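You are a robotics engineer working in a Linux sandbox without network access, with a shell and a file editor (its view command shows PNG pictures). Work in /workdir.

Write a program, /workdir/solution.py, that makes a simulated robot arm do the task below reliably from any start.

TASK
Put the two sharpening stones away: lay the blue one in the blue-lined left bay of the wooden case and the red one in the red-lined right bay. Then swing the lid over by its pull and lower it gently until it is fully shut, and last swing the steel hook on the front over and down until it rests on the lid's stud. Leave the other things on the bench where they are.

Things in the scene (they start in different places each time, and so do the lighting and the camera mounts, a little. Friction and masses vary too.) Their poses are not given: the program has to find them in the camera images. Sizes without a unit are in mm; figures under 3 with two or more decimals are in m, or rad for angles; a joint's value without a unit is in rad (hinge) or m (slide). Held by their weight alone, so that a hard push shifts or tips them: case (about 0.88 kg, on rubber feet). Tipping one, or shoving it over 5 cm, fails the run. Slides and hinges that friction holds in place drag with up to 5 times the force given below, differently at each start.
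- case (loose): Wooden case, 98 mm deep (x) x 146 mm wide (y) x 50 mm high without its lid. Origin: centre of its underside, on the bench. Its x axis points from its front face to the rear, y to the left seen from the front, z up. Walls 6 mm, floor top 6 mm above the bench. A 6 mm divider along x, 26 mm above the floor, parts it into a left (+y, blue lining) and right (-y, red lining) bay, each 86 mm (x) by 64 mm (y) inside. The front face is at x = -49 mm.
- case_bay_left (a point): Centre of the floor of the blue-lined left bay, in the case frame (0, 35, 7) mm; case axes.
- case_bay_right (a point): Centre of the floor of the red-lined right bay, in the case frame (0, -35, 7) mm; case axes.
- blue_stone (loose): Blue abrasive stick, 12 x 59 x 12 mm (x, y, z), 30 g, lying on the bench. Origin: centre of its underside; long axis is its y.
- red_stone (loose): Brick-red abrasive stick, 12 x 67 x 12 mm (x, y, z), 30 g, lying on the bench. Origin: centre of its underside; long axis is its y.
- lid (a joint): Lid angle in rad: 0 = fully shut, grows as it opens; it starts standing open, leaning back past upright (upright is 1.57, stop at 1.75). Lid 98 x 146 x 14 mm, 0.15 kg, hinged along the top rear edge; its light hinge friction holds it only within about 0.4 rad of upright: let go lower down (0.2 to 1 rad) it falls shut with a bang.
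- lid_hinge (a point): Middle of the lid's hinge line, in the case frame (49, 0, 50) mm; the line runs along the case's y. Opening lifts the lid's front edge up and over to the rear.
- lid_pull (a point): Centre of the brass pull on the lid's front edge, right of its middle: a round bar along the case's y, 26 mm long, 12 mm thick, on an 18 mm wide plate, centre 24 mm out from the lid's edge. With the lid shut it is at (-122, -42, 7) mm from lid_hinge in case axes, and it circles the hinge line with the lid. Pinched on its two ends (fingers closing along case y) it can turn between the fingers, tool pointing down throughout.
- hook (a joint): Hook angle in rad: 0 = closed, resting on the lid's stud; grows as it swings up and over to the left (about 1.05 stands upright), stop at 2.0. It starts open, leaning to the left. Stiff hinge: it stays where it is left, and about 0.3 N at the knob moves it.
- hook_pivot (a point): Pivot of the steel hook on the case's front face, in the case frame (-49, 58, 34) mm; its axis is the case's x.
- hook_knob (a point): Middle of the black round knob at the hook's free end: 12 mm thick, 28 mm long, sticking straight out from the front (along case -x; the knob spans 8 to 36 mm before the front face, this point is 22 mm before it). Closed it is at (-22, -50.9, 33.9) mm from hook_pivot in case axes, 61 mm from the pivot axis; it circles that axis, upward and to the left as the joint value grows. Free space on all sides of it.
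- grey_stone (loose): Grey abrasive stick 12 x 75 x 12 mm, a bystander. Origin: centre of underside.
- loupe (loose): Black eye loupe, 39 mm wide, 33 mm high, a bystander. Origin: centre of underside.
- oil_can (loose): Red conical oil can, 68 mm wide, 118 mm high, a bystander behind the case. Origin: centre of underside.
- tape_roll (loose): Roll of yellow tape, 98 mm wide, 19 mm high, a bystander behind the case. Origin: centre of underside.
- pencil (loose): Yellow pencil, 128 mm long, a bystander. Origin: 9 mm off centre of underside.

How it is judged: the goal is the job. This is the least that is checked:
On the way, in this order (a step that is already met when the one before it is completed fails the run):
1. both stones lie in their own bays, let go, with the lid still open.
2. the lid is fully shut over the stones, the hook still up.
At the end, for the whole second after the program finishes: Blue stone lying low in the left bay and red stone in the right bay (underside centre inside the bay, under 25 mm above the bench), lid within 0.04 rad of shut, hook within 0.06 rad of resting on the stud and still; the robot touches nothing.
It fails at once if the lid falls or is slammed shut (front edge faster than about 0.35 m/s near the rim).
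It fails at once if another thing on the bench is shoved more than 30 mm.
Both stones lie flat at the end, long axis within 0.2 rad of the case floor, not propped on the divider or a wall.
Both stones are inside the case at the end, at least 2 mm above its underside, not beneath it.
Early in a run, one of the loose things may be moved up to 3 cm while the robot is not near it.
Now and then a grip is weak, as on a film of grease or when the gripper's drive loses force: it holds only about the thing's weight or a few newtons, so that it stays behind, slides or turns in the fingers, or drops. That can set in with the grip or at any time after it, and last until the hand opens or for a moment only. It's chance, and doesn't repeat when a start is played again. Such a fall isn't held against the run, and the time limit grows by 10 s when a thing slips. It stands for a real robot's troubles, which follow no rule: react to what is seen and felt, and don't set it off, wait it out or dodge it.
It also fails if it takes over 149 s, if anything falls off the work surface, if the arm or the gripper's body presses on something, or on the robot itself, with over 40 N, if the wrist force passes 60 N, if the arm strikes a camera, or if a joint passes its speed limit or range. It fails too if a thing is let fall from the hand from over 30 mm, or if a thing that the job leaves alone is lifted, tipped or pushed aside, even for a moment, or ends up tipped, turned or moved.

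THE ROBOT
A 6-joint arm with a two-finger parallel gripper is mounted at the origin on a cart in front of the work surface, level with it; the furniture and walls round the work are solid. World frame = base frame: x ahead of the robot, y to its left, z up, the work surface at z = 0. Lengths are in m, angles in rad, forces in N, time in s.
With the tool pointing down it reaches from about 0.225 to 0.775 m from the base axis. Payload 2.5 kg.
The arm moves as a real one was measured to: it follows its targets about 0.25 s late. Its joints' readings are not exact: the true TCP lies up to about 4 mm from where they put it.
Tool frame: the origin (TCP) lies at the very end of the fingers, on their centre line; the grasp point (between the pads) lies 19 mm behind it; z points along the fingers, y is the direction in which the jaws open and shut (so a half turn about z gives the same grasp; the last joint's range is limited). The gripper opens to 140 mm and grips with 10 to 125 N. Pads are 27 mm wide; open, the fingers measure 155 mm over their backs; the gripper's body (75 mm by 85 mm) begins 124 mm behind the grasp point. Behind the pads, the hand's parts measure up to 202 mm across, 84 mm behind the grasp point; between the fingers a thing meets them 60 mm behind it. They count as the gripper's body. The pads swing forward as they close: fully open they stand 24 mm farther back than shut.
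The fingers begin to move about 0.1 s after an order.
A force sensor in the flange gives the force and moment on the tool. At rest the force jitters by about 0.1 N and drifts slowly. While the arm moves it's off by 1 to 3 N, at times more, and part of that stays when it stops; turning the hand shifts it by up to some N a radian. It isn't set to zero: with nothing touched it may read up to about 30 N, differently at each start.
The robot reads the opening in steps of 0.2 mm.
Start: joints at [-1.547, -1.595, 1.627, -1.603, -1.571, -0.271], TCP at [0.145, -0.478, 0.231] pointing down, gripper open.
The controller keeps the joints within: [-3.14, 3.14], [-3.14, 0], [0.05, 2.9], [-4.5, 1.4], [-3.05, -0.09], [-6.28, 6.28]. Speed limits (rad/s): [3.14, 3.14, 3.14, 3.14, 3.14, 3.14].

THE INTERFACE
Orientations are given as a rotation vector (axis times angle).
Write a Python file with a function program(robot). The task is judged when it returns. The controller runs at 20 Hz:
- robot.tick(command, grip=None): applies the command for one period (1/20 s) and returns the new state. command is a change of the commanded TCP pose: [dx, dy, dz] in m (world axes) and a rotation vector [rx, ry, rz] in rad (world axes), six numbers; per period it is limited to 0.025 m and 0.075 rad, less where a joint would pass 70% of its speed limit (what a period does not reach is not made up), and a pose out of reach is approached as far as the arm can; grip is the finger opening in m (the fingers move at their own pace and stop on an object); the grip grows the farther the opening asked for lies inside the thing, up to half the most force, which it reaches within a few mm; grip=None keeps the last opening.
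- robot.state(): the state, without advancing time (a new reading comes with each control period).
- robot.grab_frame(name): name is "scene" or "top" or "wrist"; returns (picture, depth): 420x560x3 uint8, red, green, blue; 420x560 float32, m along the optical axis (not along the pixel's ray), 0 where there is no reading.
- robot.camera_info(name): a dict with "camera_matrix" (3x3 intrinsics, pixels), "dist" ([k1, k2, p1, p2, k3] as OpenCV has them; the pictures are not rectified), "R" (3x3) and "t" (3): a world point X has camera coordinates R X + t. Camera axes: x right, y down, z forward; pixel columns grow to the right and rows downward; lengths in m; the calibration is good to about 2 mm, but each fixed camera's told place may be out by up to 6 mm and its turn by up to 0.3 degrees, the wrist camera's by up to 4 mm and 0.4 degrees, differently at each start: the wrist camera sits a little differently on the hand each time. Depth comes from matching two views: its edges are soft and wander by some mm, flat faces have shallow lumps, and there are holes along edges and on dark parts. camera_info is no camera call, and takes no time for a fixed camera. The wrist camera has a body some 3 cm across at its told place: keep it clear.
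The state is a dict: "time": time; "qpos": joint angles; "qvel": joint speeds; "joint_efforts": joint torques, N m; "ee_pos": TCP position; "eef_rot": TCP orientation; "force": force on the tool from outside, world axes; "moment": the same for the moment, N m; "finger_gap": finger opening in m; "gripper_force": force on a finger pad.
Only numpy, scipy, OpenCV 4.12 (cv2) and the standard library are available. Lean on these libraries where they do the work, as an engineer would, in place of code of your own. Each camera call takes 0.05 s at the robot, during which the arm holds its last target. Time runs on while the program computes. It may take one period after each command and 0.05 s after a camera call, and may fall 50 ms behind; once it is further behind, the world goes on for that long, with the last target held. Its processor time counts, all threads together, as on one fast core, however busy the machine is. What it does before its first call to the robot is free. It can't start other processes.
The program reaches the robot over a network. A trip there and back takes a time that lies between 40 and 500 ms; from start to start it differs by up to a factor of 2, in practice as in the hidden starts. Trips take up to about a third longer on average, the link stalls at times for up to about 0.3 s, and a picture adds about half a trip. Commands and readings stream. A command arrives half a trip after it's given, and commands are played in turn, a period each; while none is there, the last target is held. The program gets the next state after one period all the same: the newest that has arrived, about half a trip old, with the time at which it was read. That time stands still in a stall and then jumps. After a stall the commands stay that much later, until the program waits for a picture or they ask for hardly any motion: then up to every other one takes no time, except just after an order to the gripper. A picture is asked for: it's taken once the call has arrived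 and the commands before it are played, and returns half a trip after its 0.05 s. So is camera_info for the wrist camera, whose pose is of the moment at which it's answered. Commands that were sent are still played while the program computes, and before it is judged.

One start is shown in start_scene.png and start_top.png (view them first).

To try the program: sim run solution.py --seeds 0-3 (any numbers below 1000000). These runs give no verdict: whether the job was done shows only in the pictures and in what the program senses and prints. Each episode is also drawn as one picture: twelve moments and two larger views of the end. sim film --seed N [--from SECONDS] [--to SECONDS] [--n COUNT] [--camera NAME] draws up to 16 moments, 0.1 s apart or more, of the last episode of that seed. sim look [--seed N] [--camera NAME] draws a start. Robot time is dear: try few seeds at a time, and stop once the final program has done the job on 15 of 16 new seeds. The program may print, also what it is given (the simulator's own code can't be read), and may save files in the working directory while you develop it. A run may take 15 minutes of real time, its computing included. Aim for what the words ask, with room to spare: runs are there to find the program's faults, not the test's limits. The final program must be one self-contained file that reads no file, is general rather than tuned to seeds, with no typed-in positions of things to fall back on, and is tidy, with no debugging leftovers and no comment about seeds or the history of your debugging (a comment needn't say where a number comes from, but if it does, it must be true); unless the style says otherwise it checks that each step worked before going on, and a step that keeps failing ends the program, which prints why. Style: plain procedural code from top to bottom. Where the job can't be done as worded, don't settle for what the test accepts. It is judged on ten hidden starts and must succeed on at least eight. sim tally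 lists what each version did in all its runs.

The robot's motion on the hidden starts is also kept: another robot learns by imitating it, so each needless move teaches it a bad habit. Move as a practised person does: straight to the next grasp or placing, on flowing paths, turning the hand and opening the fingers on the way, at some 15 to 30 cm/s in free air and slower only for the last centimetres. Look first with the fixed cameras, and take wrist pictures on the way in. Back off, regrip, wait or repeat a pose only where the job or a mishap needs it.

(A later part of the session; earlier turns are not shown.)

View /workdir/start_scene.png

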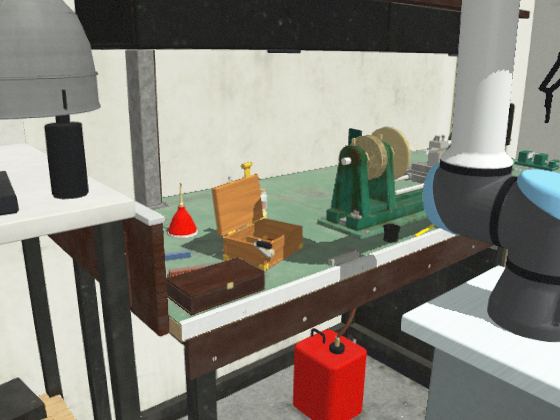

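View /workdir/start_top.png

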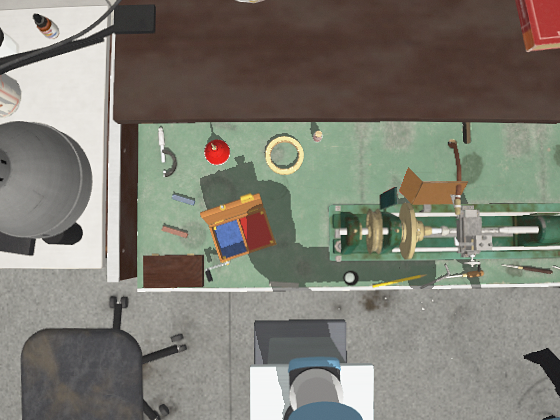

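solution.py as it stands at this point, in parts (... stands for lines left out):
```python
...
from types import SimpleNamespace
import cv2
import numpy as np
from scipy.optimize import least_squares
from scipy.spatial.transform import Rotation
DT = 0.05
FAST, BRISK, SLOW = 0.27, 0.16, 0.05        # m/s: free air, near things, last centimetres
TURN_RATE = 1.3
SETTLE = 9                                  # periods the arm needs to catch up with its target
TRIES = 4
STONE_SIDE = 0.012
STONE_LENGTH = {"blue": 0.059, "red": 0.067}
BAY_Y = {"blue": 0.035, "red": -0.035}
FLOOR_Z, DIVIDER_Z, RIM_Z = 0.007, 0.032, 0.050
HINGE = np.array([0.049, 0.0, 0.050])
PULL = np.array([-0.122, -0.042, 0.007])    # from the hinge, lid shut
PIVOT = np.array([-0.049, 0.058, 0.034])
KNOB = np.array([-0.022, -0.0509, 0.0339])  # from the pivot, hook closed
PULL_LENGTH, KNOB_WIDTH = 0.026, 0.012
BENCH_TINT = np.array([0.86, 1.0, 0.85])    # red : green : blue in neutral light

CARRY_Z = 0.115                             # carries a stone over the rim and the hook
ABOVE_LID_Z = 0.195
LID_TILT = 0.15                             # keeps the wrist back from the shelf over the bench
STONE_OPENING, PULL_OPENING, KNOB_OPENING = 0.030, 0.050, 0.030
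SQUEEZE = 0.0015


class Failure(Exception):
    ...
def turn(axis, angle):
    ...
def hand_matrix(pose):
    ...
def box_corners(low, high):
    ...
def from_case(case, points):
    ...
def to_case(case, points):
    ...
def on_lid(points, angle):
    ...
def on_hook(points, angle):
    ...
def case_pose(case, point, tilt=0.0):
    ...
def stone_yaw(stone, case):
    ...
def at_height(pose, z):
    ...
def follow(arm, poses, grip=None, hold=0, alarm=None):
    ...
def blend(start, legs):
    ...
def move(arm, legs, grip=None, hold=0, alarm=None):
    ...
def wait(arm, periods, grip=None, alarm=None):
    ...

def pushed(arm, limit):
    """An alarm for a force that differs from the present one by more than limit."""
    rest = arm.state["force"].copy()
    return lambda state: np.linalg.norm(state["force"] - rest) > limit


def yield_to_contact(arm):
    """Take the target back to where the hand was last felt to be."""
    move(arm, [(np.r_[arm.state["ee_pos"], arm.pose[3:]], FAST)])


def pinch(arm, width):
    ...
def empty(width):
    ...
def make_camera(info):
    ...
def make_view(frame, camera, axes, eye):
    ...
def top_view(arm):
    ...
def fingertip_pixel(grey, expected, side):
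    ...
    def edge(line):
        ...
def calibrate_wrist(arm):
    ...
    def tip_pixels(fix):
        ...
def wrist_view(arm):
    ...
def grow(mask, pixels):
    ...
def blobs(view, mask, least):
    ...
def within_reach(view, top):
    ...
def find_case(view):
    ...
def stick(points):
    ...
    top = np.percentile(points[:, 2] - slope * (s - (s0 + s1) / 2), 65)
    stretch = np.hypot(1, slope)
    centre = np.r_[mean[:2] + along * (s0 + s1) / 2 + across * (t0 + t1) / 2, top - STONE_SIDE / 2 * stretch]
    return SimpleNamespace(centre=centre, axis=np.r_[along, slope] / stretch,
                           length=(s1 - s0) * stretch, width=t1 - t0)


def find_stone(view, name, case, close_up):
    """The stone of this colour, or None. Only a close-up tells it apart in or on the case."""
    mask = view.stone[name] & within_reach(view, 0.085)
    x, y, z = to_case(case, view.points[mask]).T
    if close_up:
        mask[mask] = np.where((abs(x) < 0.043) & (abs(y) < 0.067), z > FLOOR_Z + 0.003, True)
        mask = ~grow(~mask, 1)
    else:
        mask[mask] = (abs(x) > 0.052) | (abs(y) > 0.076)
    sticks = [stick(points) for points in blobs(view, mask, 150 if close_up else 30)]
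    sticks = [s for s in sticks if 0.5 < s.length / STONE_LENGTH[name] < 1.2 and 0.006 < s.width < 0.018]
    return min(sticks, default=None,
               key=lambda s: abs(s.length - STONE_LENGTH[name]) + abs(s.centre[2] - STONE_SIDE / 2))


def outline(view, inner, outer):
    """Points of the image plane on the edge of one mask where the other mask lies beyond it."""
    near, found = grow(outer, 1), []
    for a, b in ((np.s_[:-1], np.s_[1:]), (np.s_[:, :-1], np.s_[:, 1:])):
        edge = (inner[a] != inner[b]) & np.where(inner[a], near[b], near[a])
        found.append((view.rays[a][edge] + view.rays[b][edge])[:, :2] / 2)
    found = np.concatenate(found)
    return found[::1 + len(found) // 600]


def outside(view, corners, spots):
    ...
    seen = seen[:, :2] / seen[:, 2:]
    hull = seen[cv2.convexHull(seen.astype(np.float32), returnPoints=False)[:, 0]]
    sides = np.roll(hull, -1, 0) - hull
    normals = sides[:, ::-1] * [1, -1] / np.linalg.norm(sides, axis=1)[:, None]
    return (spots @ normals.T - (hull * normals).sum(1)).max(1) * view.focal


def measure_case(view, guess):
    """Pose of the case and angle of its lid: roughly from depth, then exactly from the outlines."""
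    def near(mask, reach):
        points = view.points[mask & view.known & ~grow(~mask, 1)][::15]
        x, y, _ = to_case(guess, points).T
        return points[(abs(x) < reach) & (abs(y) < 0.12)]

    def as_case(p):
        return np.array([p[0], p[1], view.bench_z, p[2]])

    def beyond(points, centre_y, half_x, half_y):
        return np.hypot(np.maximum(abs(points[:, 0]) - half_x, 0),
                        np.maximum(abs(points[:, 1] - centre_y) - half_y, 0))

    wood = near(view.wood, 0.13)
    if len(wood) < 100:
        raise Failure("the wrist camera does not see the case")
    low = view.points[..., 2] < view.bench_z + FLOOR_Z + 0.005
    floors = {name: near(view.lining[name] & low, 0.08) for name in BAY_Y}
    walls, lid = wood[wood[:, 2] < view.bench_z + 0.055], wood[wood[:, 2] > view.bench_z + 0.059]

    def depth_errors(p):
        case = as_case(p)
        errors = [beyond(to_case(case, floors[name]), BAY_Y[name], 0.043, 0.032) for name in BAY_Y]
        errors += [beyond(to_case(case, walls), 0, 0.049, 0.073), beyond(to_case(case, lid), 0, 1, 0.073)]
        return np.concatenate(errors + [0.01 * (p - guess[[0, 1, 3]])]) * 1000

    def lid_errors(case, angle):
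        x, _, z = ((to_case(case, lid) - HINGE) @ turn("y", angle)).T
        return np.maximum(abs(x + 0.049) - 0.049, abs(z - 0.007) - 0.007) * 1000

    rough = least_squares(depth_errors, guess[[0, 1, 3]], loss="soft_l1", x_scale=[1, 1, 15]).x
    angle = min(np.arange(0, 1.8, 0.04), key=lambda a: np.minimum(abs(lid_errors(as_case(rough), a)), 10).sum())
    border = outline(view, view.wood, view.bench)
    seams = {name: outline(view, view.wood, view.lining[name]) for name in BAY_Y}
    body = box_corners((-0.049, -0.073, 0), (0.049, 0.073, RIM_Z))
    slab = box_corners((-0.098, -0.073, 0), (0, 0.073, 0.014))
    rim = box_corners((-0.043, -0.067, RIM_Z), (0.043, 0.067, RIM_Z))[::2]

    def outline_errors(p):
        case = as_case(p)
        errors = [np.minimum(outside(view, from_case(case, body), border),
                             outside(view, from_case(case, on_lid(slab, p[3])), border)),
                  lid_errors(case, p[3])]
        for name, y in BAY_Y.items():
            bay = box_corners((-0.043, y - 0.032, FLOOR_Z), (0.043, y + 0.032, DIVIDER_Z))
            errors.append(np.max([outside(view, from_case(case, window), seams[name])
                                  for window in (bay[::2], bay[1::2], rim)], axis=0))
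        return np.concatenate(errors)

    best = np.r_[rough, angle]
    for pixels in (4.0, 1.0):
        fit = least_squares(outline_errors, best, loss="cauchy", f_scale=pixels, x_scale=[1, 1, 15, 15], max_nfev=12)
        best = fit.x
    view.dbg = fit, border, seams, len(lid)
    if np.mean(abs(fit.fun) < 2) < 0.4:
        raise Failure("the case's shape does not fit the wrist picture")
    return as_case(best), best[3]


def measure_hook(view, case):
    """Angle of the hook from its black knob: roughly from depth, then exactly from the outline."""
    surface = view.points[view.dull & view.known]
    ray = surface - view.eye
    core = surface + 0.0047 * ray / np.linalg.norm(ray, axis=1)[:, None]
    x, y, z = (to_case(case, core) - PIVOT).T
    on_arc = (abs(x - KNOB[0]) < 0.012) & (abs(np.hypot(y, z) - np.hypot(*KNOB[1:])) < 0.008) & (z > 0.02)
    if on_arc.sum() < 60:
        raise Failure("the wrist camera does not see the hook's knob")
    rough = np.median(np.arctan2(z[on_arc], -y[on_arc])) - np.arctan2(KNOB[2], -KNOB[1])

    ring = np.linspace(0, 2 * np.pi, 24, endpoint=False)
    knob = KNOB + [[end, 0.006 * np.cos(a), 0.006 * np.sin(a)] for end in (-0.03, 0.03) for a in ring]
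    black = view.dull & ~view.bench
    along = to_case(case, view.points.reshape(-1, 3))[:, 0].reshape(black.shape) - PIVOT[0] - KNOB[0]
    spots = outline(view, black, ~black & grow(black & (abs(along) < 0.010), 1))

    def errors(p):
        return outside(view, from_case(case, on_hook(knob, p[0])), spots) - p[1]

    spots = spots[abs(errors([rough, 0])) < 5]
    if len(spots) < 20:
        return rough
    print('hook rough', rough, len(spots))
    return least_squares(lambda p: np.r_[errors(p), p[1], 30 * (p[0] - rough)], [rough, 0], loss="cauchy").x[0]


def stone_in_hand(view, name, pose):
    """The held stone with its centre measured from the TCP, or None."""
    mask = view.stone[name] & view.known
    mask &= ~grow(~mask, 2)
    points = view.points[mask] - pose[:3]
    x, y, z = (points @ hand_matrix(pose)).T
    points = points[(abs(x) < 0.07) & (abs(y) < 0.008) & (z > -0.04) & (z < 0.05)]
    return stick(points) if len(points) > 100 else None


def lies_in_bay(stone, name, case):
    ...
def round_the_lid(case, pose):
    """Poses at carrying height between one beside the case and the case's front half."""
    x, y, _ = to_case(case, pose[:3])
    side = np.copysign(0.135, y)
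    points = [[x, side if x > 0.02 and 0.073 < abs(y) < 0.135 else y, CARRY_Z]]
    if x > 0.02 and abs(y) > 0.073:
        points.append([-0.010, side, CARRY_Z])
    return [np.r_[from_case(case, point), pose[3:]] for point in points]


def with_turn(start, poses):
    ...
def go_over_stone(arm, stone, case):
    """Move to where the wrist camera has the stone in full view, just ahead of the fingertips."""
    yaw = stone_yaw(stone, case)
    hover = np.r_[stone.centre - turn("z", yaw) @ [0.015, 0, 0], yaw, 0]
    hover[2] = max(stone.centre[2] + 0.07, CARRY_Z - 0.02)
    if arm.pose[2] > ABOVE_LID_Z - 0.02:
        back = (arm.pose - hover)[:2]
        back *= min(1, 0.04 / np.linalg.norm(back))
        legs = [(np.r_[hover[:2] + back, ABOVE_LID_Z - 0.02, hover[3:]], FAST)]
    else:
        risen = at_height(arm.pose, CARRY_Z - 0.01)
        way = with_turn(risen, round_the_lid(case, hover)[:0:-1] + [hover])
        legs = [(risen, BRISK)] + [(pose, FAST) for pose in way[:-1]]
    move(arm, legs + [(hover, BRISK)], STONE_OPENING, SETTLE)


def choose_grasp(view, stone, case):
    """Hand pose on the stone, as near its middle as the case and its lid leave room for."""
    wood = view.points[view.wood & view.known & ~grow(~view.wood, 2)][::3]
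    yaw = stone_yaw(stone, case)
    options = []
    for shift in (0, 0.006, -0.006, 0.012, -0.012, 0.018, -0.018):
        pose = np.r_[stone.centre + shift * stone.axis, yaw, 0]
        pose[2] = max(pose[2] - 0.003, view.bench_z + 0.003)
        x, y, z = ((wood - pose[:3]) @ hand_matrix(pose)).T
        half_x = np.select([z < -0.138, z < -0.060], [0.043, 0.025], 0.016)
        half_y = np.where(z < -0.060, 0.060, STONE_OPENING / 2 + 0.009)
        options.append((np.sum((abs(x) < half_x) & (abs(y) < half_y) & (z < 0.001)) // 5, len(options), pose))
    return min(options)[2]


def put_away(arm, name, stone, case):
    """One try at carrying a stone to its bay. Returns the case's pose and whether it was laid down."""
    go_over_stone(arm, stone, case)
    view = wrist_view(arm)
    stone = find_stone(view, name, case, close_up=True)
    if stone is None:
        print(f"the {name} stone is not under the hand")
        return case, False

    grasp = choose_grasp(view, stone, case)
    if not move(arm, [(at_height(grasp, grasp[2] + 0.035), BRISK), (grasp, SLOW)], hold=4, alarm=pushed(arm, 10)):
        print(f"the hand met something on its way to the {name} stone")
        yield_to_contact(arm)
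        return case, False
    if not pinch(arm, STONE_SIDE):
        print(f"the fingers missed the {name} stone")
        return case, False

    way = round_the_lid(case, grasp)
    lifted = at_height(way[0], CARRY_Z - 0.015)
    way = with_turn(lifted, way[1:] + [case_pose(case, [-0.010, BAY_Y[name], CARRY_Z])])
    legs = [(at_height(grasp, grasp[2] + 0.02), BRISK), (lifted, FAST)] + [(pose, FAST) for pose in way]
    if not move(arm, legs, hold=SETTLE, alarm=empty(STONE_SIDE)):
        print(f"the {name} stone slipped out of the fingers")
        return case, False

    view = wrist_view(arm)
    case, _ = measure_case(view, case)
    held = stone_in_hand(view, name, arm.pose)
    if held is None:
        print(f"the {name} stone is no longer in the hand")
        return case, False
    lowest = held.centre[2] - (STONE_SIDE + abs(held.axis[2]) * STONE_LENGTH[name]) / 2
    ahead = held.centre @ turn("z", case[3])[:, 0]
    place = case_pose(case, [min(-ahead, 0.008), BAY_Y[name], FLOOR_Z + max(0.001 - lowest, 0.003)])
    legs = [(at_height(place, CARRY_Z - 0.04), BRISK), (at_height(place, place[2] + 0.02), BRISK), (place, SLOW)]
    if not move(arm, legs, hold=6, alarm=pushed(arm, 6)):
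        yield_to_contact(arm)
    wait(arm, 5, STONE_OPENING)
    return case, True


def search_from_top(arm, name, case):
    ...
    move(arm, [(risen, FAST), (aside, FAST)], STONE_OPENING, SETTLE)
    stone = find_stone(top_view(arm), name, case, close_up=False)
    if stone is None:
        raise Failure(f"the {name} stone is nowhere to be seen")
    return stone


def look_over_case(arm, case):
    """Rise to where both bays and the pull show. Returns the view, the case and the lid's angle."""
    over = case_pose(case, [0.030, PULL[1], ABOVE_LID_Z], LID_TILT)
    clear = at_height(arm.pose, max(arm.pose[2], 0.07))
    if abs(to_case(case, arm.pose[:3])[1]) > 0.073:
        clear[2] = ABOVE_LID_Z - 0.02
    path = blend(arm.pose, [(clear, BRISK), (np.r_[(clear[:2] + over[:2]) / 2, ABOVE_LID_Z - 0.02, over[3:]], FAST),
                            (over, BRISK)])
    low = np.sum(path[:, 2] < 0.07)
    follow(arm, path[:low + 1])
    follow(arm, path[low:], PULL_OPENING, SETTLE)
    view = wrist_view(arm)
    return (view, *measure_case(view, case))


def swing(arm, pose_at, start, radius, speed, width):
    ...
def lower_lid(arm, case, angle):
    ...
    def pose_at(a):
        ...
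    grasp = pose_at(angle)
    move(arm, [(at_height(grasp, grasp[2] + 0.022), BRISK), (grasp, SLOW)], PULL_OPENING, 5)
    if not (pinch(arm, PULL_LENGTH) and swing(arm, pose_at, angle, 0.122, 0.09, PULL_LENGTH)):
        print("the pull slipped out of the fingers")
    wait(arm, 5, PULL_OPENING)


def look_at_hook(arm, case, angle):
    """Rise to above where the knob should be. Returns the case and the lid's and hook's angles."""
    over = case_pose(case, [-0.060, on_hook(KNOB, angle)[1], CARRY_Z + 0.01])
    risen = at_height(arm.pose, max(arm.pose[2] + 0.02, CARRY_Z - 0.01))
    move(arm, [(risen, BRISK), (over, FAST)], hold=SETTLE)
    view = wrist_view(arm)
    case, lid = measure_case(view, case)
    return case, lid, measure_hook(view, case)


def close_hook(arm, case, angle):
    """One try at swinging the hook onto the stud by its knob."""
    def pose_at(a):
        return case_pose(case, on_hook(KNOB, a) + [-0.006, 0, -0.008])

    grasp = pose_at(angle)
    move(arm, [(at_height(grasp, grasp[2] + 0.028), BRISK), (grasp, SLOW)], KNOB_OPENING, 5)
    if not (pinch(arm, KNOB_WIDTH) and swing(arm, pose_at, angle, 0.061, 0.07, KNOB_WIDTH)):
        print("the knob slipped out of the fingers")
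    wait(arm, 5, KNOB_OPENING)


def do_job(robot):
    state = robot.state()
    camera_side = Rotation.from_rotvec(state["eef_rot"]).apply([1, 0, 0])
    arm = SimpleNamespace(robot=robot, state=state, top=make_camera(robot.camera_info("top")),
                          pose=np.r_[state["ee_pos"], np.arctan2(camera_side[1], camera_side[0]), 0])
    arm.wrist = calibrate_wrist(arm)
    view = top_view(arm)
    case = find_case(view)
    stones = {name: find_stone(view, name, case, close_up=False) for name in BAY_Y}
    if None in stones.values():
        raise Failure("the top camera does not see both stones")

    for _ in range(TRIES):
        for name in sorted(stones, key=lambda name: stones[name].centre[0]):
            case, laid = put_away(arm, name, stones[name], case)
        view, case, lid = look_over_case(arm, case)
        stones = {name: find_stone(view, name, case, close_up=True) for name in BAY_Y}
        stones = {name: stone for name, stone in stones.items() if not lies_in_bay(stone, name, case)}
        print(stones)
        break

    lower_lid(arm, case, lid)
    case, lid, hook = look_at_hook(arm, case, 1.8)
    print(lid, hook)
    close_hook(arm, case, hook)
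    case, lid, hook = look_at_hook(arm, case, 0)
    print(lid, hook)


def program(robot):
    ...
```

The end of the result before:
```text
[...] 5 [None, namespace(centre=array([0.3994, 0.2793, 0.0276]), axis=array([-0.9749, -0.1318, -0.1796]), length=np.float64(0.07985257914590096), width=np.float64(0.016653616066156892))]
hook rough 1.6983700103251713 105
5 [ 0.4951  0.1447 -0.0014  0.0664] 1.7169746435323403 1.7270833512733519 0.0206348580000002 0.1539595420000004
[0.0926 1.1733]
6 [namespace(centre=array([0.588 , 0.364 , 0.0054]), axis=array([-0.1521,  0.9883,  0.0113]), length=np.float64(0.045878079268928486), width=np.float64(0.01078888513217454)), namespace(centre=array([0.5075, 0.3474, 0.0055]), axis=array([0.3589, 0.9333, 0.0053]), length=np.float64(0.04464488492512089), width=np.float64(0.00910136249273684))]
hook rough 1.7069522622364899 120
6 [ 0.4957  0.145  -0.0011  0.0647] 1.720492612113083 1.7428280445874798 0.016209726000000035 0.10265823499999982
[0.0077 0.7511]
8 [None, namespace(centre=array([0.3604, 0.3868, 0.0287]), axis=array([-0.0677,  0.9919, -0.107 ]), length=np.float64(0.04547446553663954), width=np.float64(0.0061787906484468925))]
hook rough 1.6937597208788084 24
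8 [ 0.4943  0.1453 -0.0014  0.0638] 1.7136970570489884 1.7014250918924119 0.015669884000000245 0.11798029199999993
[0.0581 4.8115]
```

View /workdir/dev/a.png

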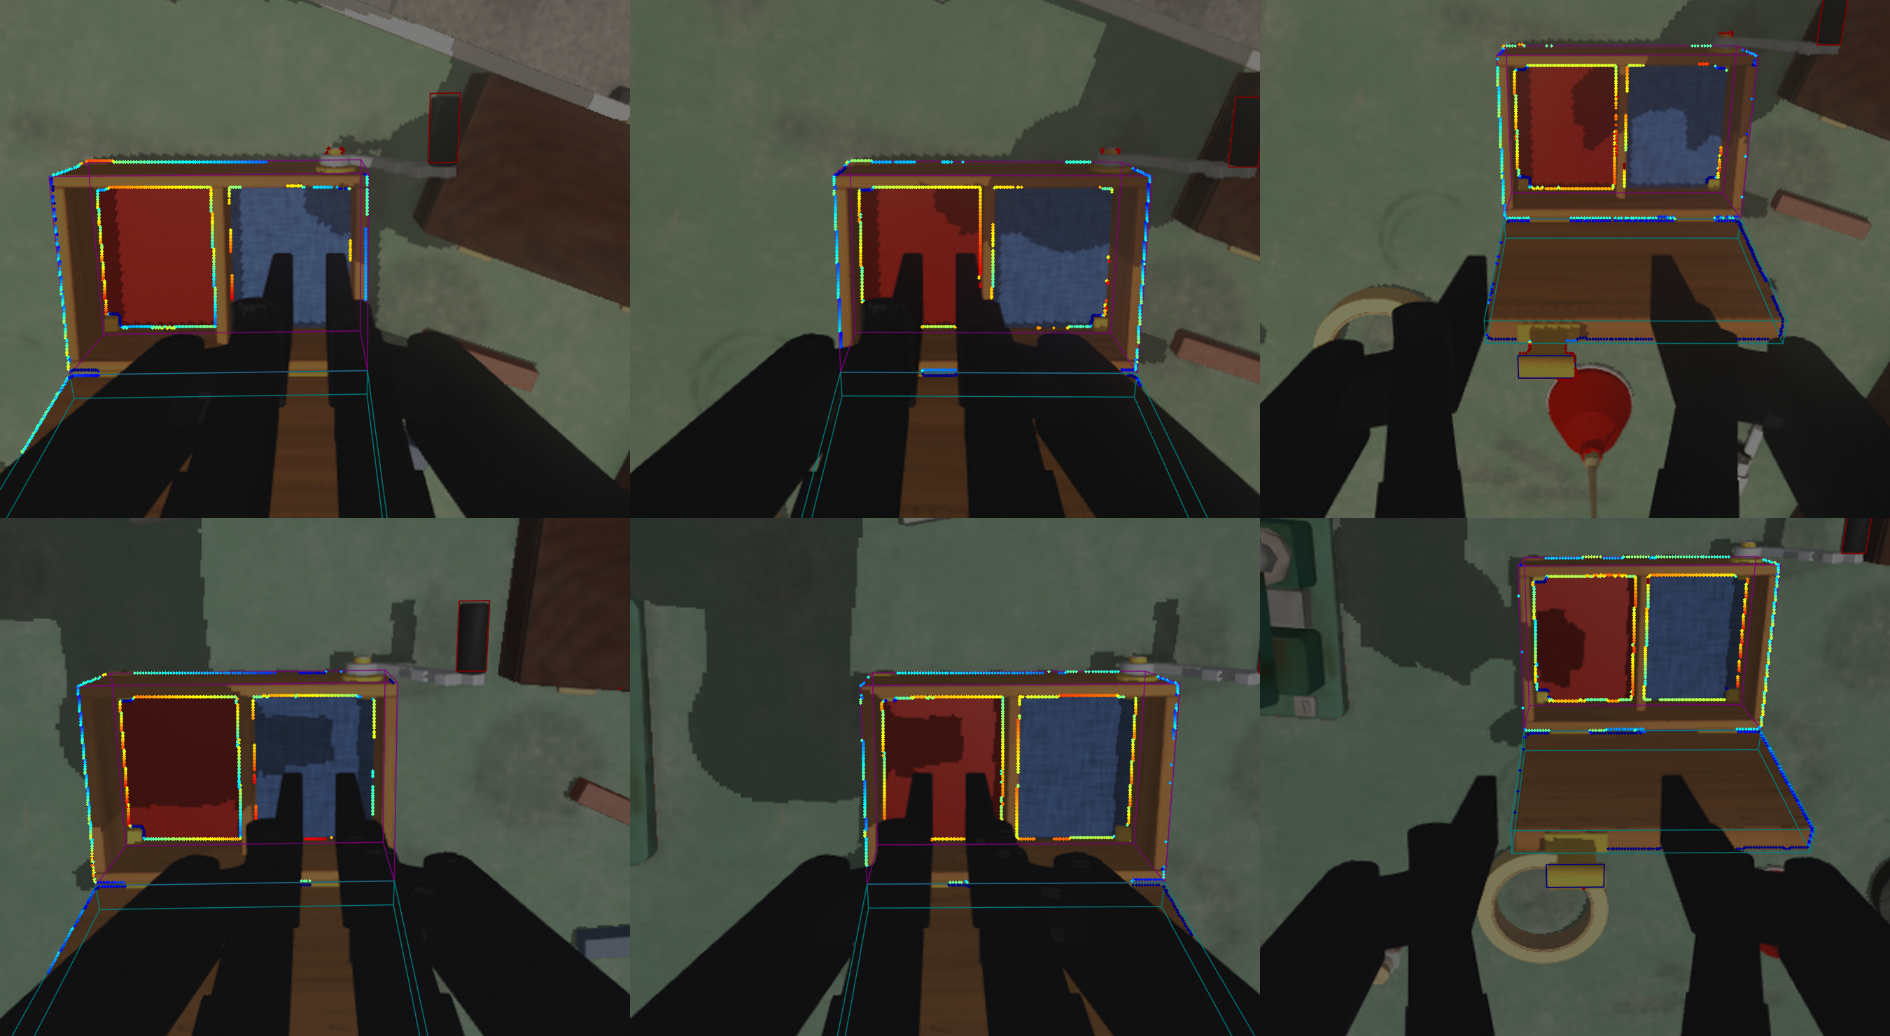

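```bash
cd /workdir; python3 - <<'E'
s=open('solution.py').read()
s=s.replace("near, found = grow(outer, 1), []","near, found = grow(outer, 2), []")
s=s.replace("    slab = box_corners((-0.098, -0.073, 0), (0, 0.073, 0.014))\n","""    slab = np.concatenate([box_corners([-0.098, -0.073, 0] + bevel, [0, 0.073, 0.014] - bevel)
                           for bevel in 0.0015 * (1 - np.eye(3))])
""")
s=s.replace("on_lid(slab, p[3])), border)),","on_lid(slab, p[3])), border)) + EDGE_BLUR,")
s=s.replace("rim)], axis=0))","rim)], axis=0) - EDGE_BLUR)")
s=s.replace("in neutral light\n","in neutral light\nEDGE_BLUR = 0.5                             # pixels by which a colour mask stops short of the true edge\n")
s=s.replace('''    sticks = [s for s in sticks if 0.5 < s.length / STONE_LENGTH[name] < 1.2 and 0.006 < s.width < 0.018]
''','''    sticks = [s for s in sticks if 0.5 < s.length / STONE_LENGTH[name] < 1.2 and 0.006 < s.width < 0.018
              and (s.centre[2] < 0.015 or np.all(abs(to_case(case, s.centre)[:2]) < [0.065, 0.095]))]
''')
s=s.replace('''    side = np.copysign(0.135, y)
    points = [[x, side if x > 0.02 and 0.073 < abs(y) < 0.135 else y, CARRY_Z]]
    if x > 0.02 and abs(y) > 0.073:
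        points.append([-0.010, side, CARRY_Z])
''','''    points = [[x, y, CARRY_Z]]
    if x > 0.049 or (x > 0.02 and abs(y) > 0.073):
        points = [[x, np.copysign(max(abs(y), 0.135), y), CARRY_Z], [-0.010, np.copysign(0.135, y), CARRY_Z]]
''')
s=s.replace("round_the_lid(case, hover)[:0:-1] + [hover])","round_the_lid(case, hover)[::-1] + [hover])")
open('solution.py','w').write(s)
E
OPENBLAS_NUM_THREADS=1 python3 dev/off.py | grep -E '^[4568] \[ 0'
cat > dev/wrap.py <<'E'
import numpy as np, pickle, time, types, traceback
SRC='/workdir/solution.py'
class Rec:
    def __init__(s,r): s.r=r; s.log=[]; s.shots=[]; s.marks=[]; s.hook=None; s.S=None
    def tick(s,c,g=None):
        if s.hook: c,g=s.hook(s,c,g)
        st=s.r.tick(c,g); s.log.append((np.array(c),g,st)); return st
    def state(s): return s.r.state()
    def camera_info(s,n):
        i=s.r.camera_info(n); setattr(s,'info_'+n,i); return i
    def grab_frame(s,n):
        f=s.r.grab_frame(n); s.shots.append(dict(n=n,f=f,s=s.r.state(),k=len(s.log))); return f
def load(r):
    S=types.ModuleType('S'); exec(compile(open(SRC).read(),'solution','exec'),S.__dict__)
    def spy(name,show):
        f=getattr(S,name)
        def g(*a,**k):
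            r.marks.append((name,len(r.log),len(r.shots),[x for x in a if isinstance(x,(np.ndarray,str,float))])); r.cur=name
            o=f(*a,**k)
            if show: print(' %.1f'%r.state()['time'],name,show(o))
            return o
        setattr(S,name,g)
    st=lambda o: o and (o.centre.round(4).tolist(),o.axis.round(2).tolist(),round(float(o.length),4),round(float(o.width),4))
    spy('find_stone',st);spy('stone_in_hand',st);spy('measure_case',lambda o:(o[0].round(4).tolist(),round(float(o[1]),3)));spy('measure_hook',lambda o:round(o,3));spy('choose_grasp',lambda o:o.round(4).tolist())
    for n in ('put_away','pinch','swing','lower_lid','close_hook','look_at_hook','look_over_case','yield_to_contact'): spy(n,None)
    return S
def run(robot,prep=None):
    r=Rec(robot); S=load(r); r.S=S
    if prep: prep(r,S)
    try: S.program(r)
    except Exception: print(traceback.format_exc())
    fn='data/run_%d.pkl'%(time.time()*10%1e7); print(fn)
    pickle.dump(dict(log=r.log,shots=r.shots,marks=r.marks,top=r.info_top,wrist=r.info_wrist),open(fn,'wb'))
def program(robot): run(robot)
E
sim run dev/wrap.py --seeds 0
```

```text
4 [ 0.4911  0.1859 -0.0011  0.3506] 1.7282556519183627 1.7612898814261786 0.01870604099999995 0.15068915700000018
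5 [ 0.4915  0.1859 -0.001   0.3488] 1.7235820974409237 1.7527266092039333 0.1307782180000001 0.1724248989999997
6 [ 0.492   0.1864 -0.0005  0.3493] 1.7290677083408965 1.7519178006520577 0.021127662000000047 0.14643987599999964
8 [ 0.4906  0.1864 -0.0011  0.3488] 1.7159836293120216 1.7566254400044077 0.015084547000000281 0.12758609000000032
4 [ 0.4947  0.1451 -0.0015  0.069 ] 1.7178144748402973 1.7176139787374753 0.021246130000000196 0.11369889300000002
5 [ 0.4952  0.1446 -0.0014  0.0674] 1.7158032026338834 1.7351650564553 0.021324655999999997 0.1405183870000002
6 [ 0.4957  0.1454 -0.0011  0.069 ] 1.7203201078173733 1.741131877337329 0.02178619299999962 0.1439543290000005
8 [ 0.4942  0.1453 -0.0014  0.0692] 1.725408682373866 1.7082108166327208 0.018180540000000356 0.1323928099999998
seed 0: ran (49.77 s, 0.65 s of it while the program computed)
  peaks (forces smoothed over 0.04 s; joint_speed as a share of its limit): {'wrist_N': 26.29, 'joint_speed': 0.36}
  printed:
     1.8 find_stone ([0.5791, 0.3581, 0.007], [-0.15, 0.99, 0.02], 0.0578, 0.0114)
     1.8 find_stone ([0.5122, 0.3574, 0.0074], [0.35, 0.94, 0.01], 0.0671, 0.011)
     7.3 find_stone ([0.5086, 0.3562, 0.0046], [0.35, 0.94, -0.0], 0.0637, 0.0094)
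     7.3 choose_grasp [0.5086, 0.3562, 0.0016, -1.9313, 0.0]
     12.4 measure_case ([0.4955, 0.1432, -0.0014, 0.059], 1.716)
     12.4 stone_in_hand ([-0.0005, 0.0002, 0.0028], [-1.0, -0.08, 0.0], 0.0629, 0.0086)
     17.6 find_stone ([0.5856, 0.3702, 0.0043], [-0.15, 0.99, 0.0], 0.0564, 0.0099)
     17.6 choose_grasp [0.5856, 0.3702, 0.0013, -1.4171, 0.0]
     23.2 measure_case ([0.4945, 0.1446, -0.0014, 0.0648], 1.718)
     23.2 stone_in_hand ([-0.0005, -0.0001, 0.0032], [-1.0, -0.05, -0.0], 0.0552, 0.0092)
     27.8 measure_case ([0.4957, 0.1448, -0.0011, 0.0663], 1.721)
     27.8 find_stone ([0.4935, 0.1786, 0.0119], [-1.0, -0.07, 0.0], 0.055, 0.01)
     27.8 find_stone ([0.4985, 0.1079, 0.0122], [-1.0, -0.06, -0.01], 0.0633, 0.0093)
    {}
     39.0 measure_case ([0.495, 0.1468, -0.0012, 0.0606], 0.012)
    hook rough 1.699669970125867 26
     39.0 measure_hook 1.705
    0.011831097090650436 1.7050422983778346
     48.1 measure_case ([0.4956, 0.1451, -0.0006, 0.0603], 0.011)
    hook rough 0.04034126955912165 30
     48.1 measure_hook 0.02
    0.011491773671254419 0.020153227601890714
    done: stones in their bays, lid shut, hook closed
    data/run_2179348.pkl
seed 0 drawn, picture: /workdir/pics/film_4_0.png
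1 run
```

View /workdir/pics/film_4_0.png

```bash
cd /workdir; cat > dev/plot.py <<'E'
import sys,pickle,cv2,numpy as np
D=pickle.load(open(sys.argv[1],'rb'));L=D['log']
ims=[s['f'][0][...,::-1] for s in D['shots'][2:]]
while len(ims)%4: ims.append(ims[0]*0)
cv2.imwrite('dev/a.png',cv2.resize(np.vstack([np.hstack(ims[i:i+4]) for i in range(0,len(ims),4)]),None,fx=.85,fy=.85,interpolation=cv2.INTER_AREA))
t=np.array([l[2]['time'] for l in L]);F=np.array([l[2]['force'] for l in L]);E=np.array([l[2]['ee_pos'] for l in L])
G=np.array([l[2]['gripper_force'] for l in L]);gap=np.array([l[2]['finger_gap'] for l in L])
V=np.linalg.norm([l[0][:3] for l in L],axis=1)*20
W=1900;im=np.full((1000,W,3),255,np.uint8);X=(t/t[-1]*(W-40)+35)
def pl(y,y0,sc,col):cv2.polylines(im,[np.c_[X,y0-y*sc].astype(np.int32)],False,col,1,cv2.LINE_AA)
def grid(y0,sc,vals):
  for v in vals: cv2.line(im,(30,int(y0-v*sc)),(W,int(y0-v*sc)),(225,)*3);cv2.putText(im,str(v),(0,int(y0-v*sc)),0,.4,0)
for s in range(0,int(t[-1]),2):x=int(s/t[-1]*(W-40)+35);cv2.line(im,(x,0),(x,1000),(235,)*3);cv2.putText(im,str(s),(x,995),0,.4,0)
grid(250,8,range(-25,30,5));grid(700,5,range(0,45,10));grid(970,800,[0,.1,.2,.3])
for k,c in enumerate([(0,0,255),(0,160,0),(255,0,0)]):pl(F[:,k]-F[0,k],250,8,c)
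pl(G,700,5,(0,0,255));pl(np.minimum(gap*1000,52),700,5,(0,0,0));pl(E[:,2],970,800,(255,0,0));pl(V,970,800,(0,160,0))
cv2.imwrite('dev/b.png',im)
for s in D['shots']:
  if s['k']: print(round(s['s']['time'],1),((s['s']['ee_pos']-L[0][2]['ee_pos']-np.sum([l[0][:3] for l in L[:s['k']]],0))*1000).round(2),end=' ')
E
python3 dev/plot.py data/run_2179348.pkl
```

View /workdir/dev/a.png

View /workdir/dev/b.png

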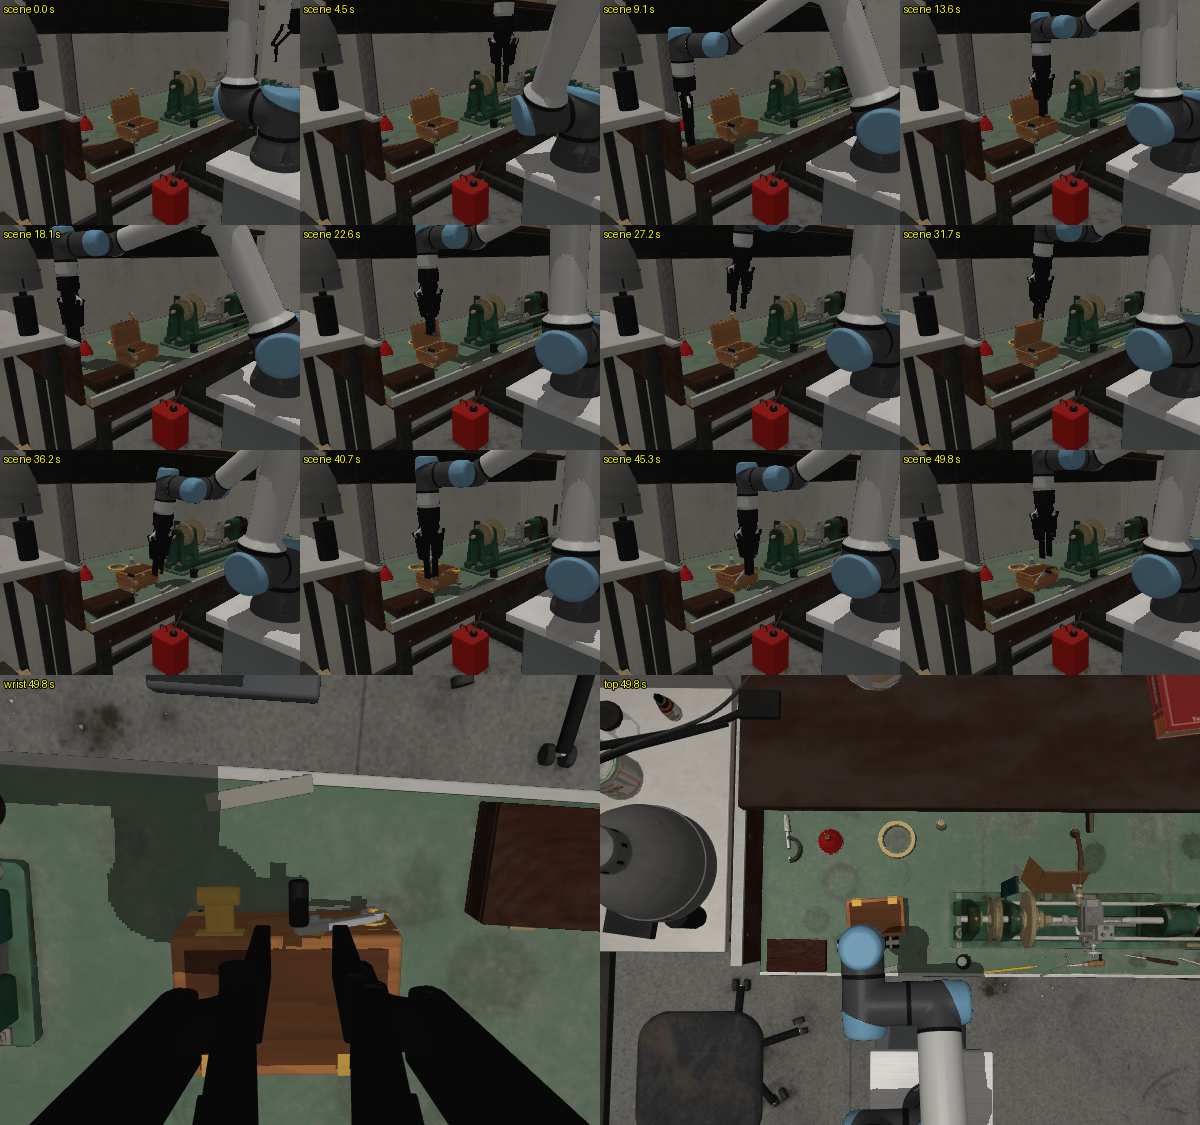

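```text
7.3 [-0.02 -0.02  0.06] 12.4 [-0.02  0.3  -0.  ] 17.6 [-0.07 -0.05  0.07] 23.1 [-0.03  0.13 -0.03] 27.8 [-0.02  0.05 -0.04] 38.9 [ 0.03 -0.33 -0.05] 48.1 [-0.07 -0.01 -0.18]
```

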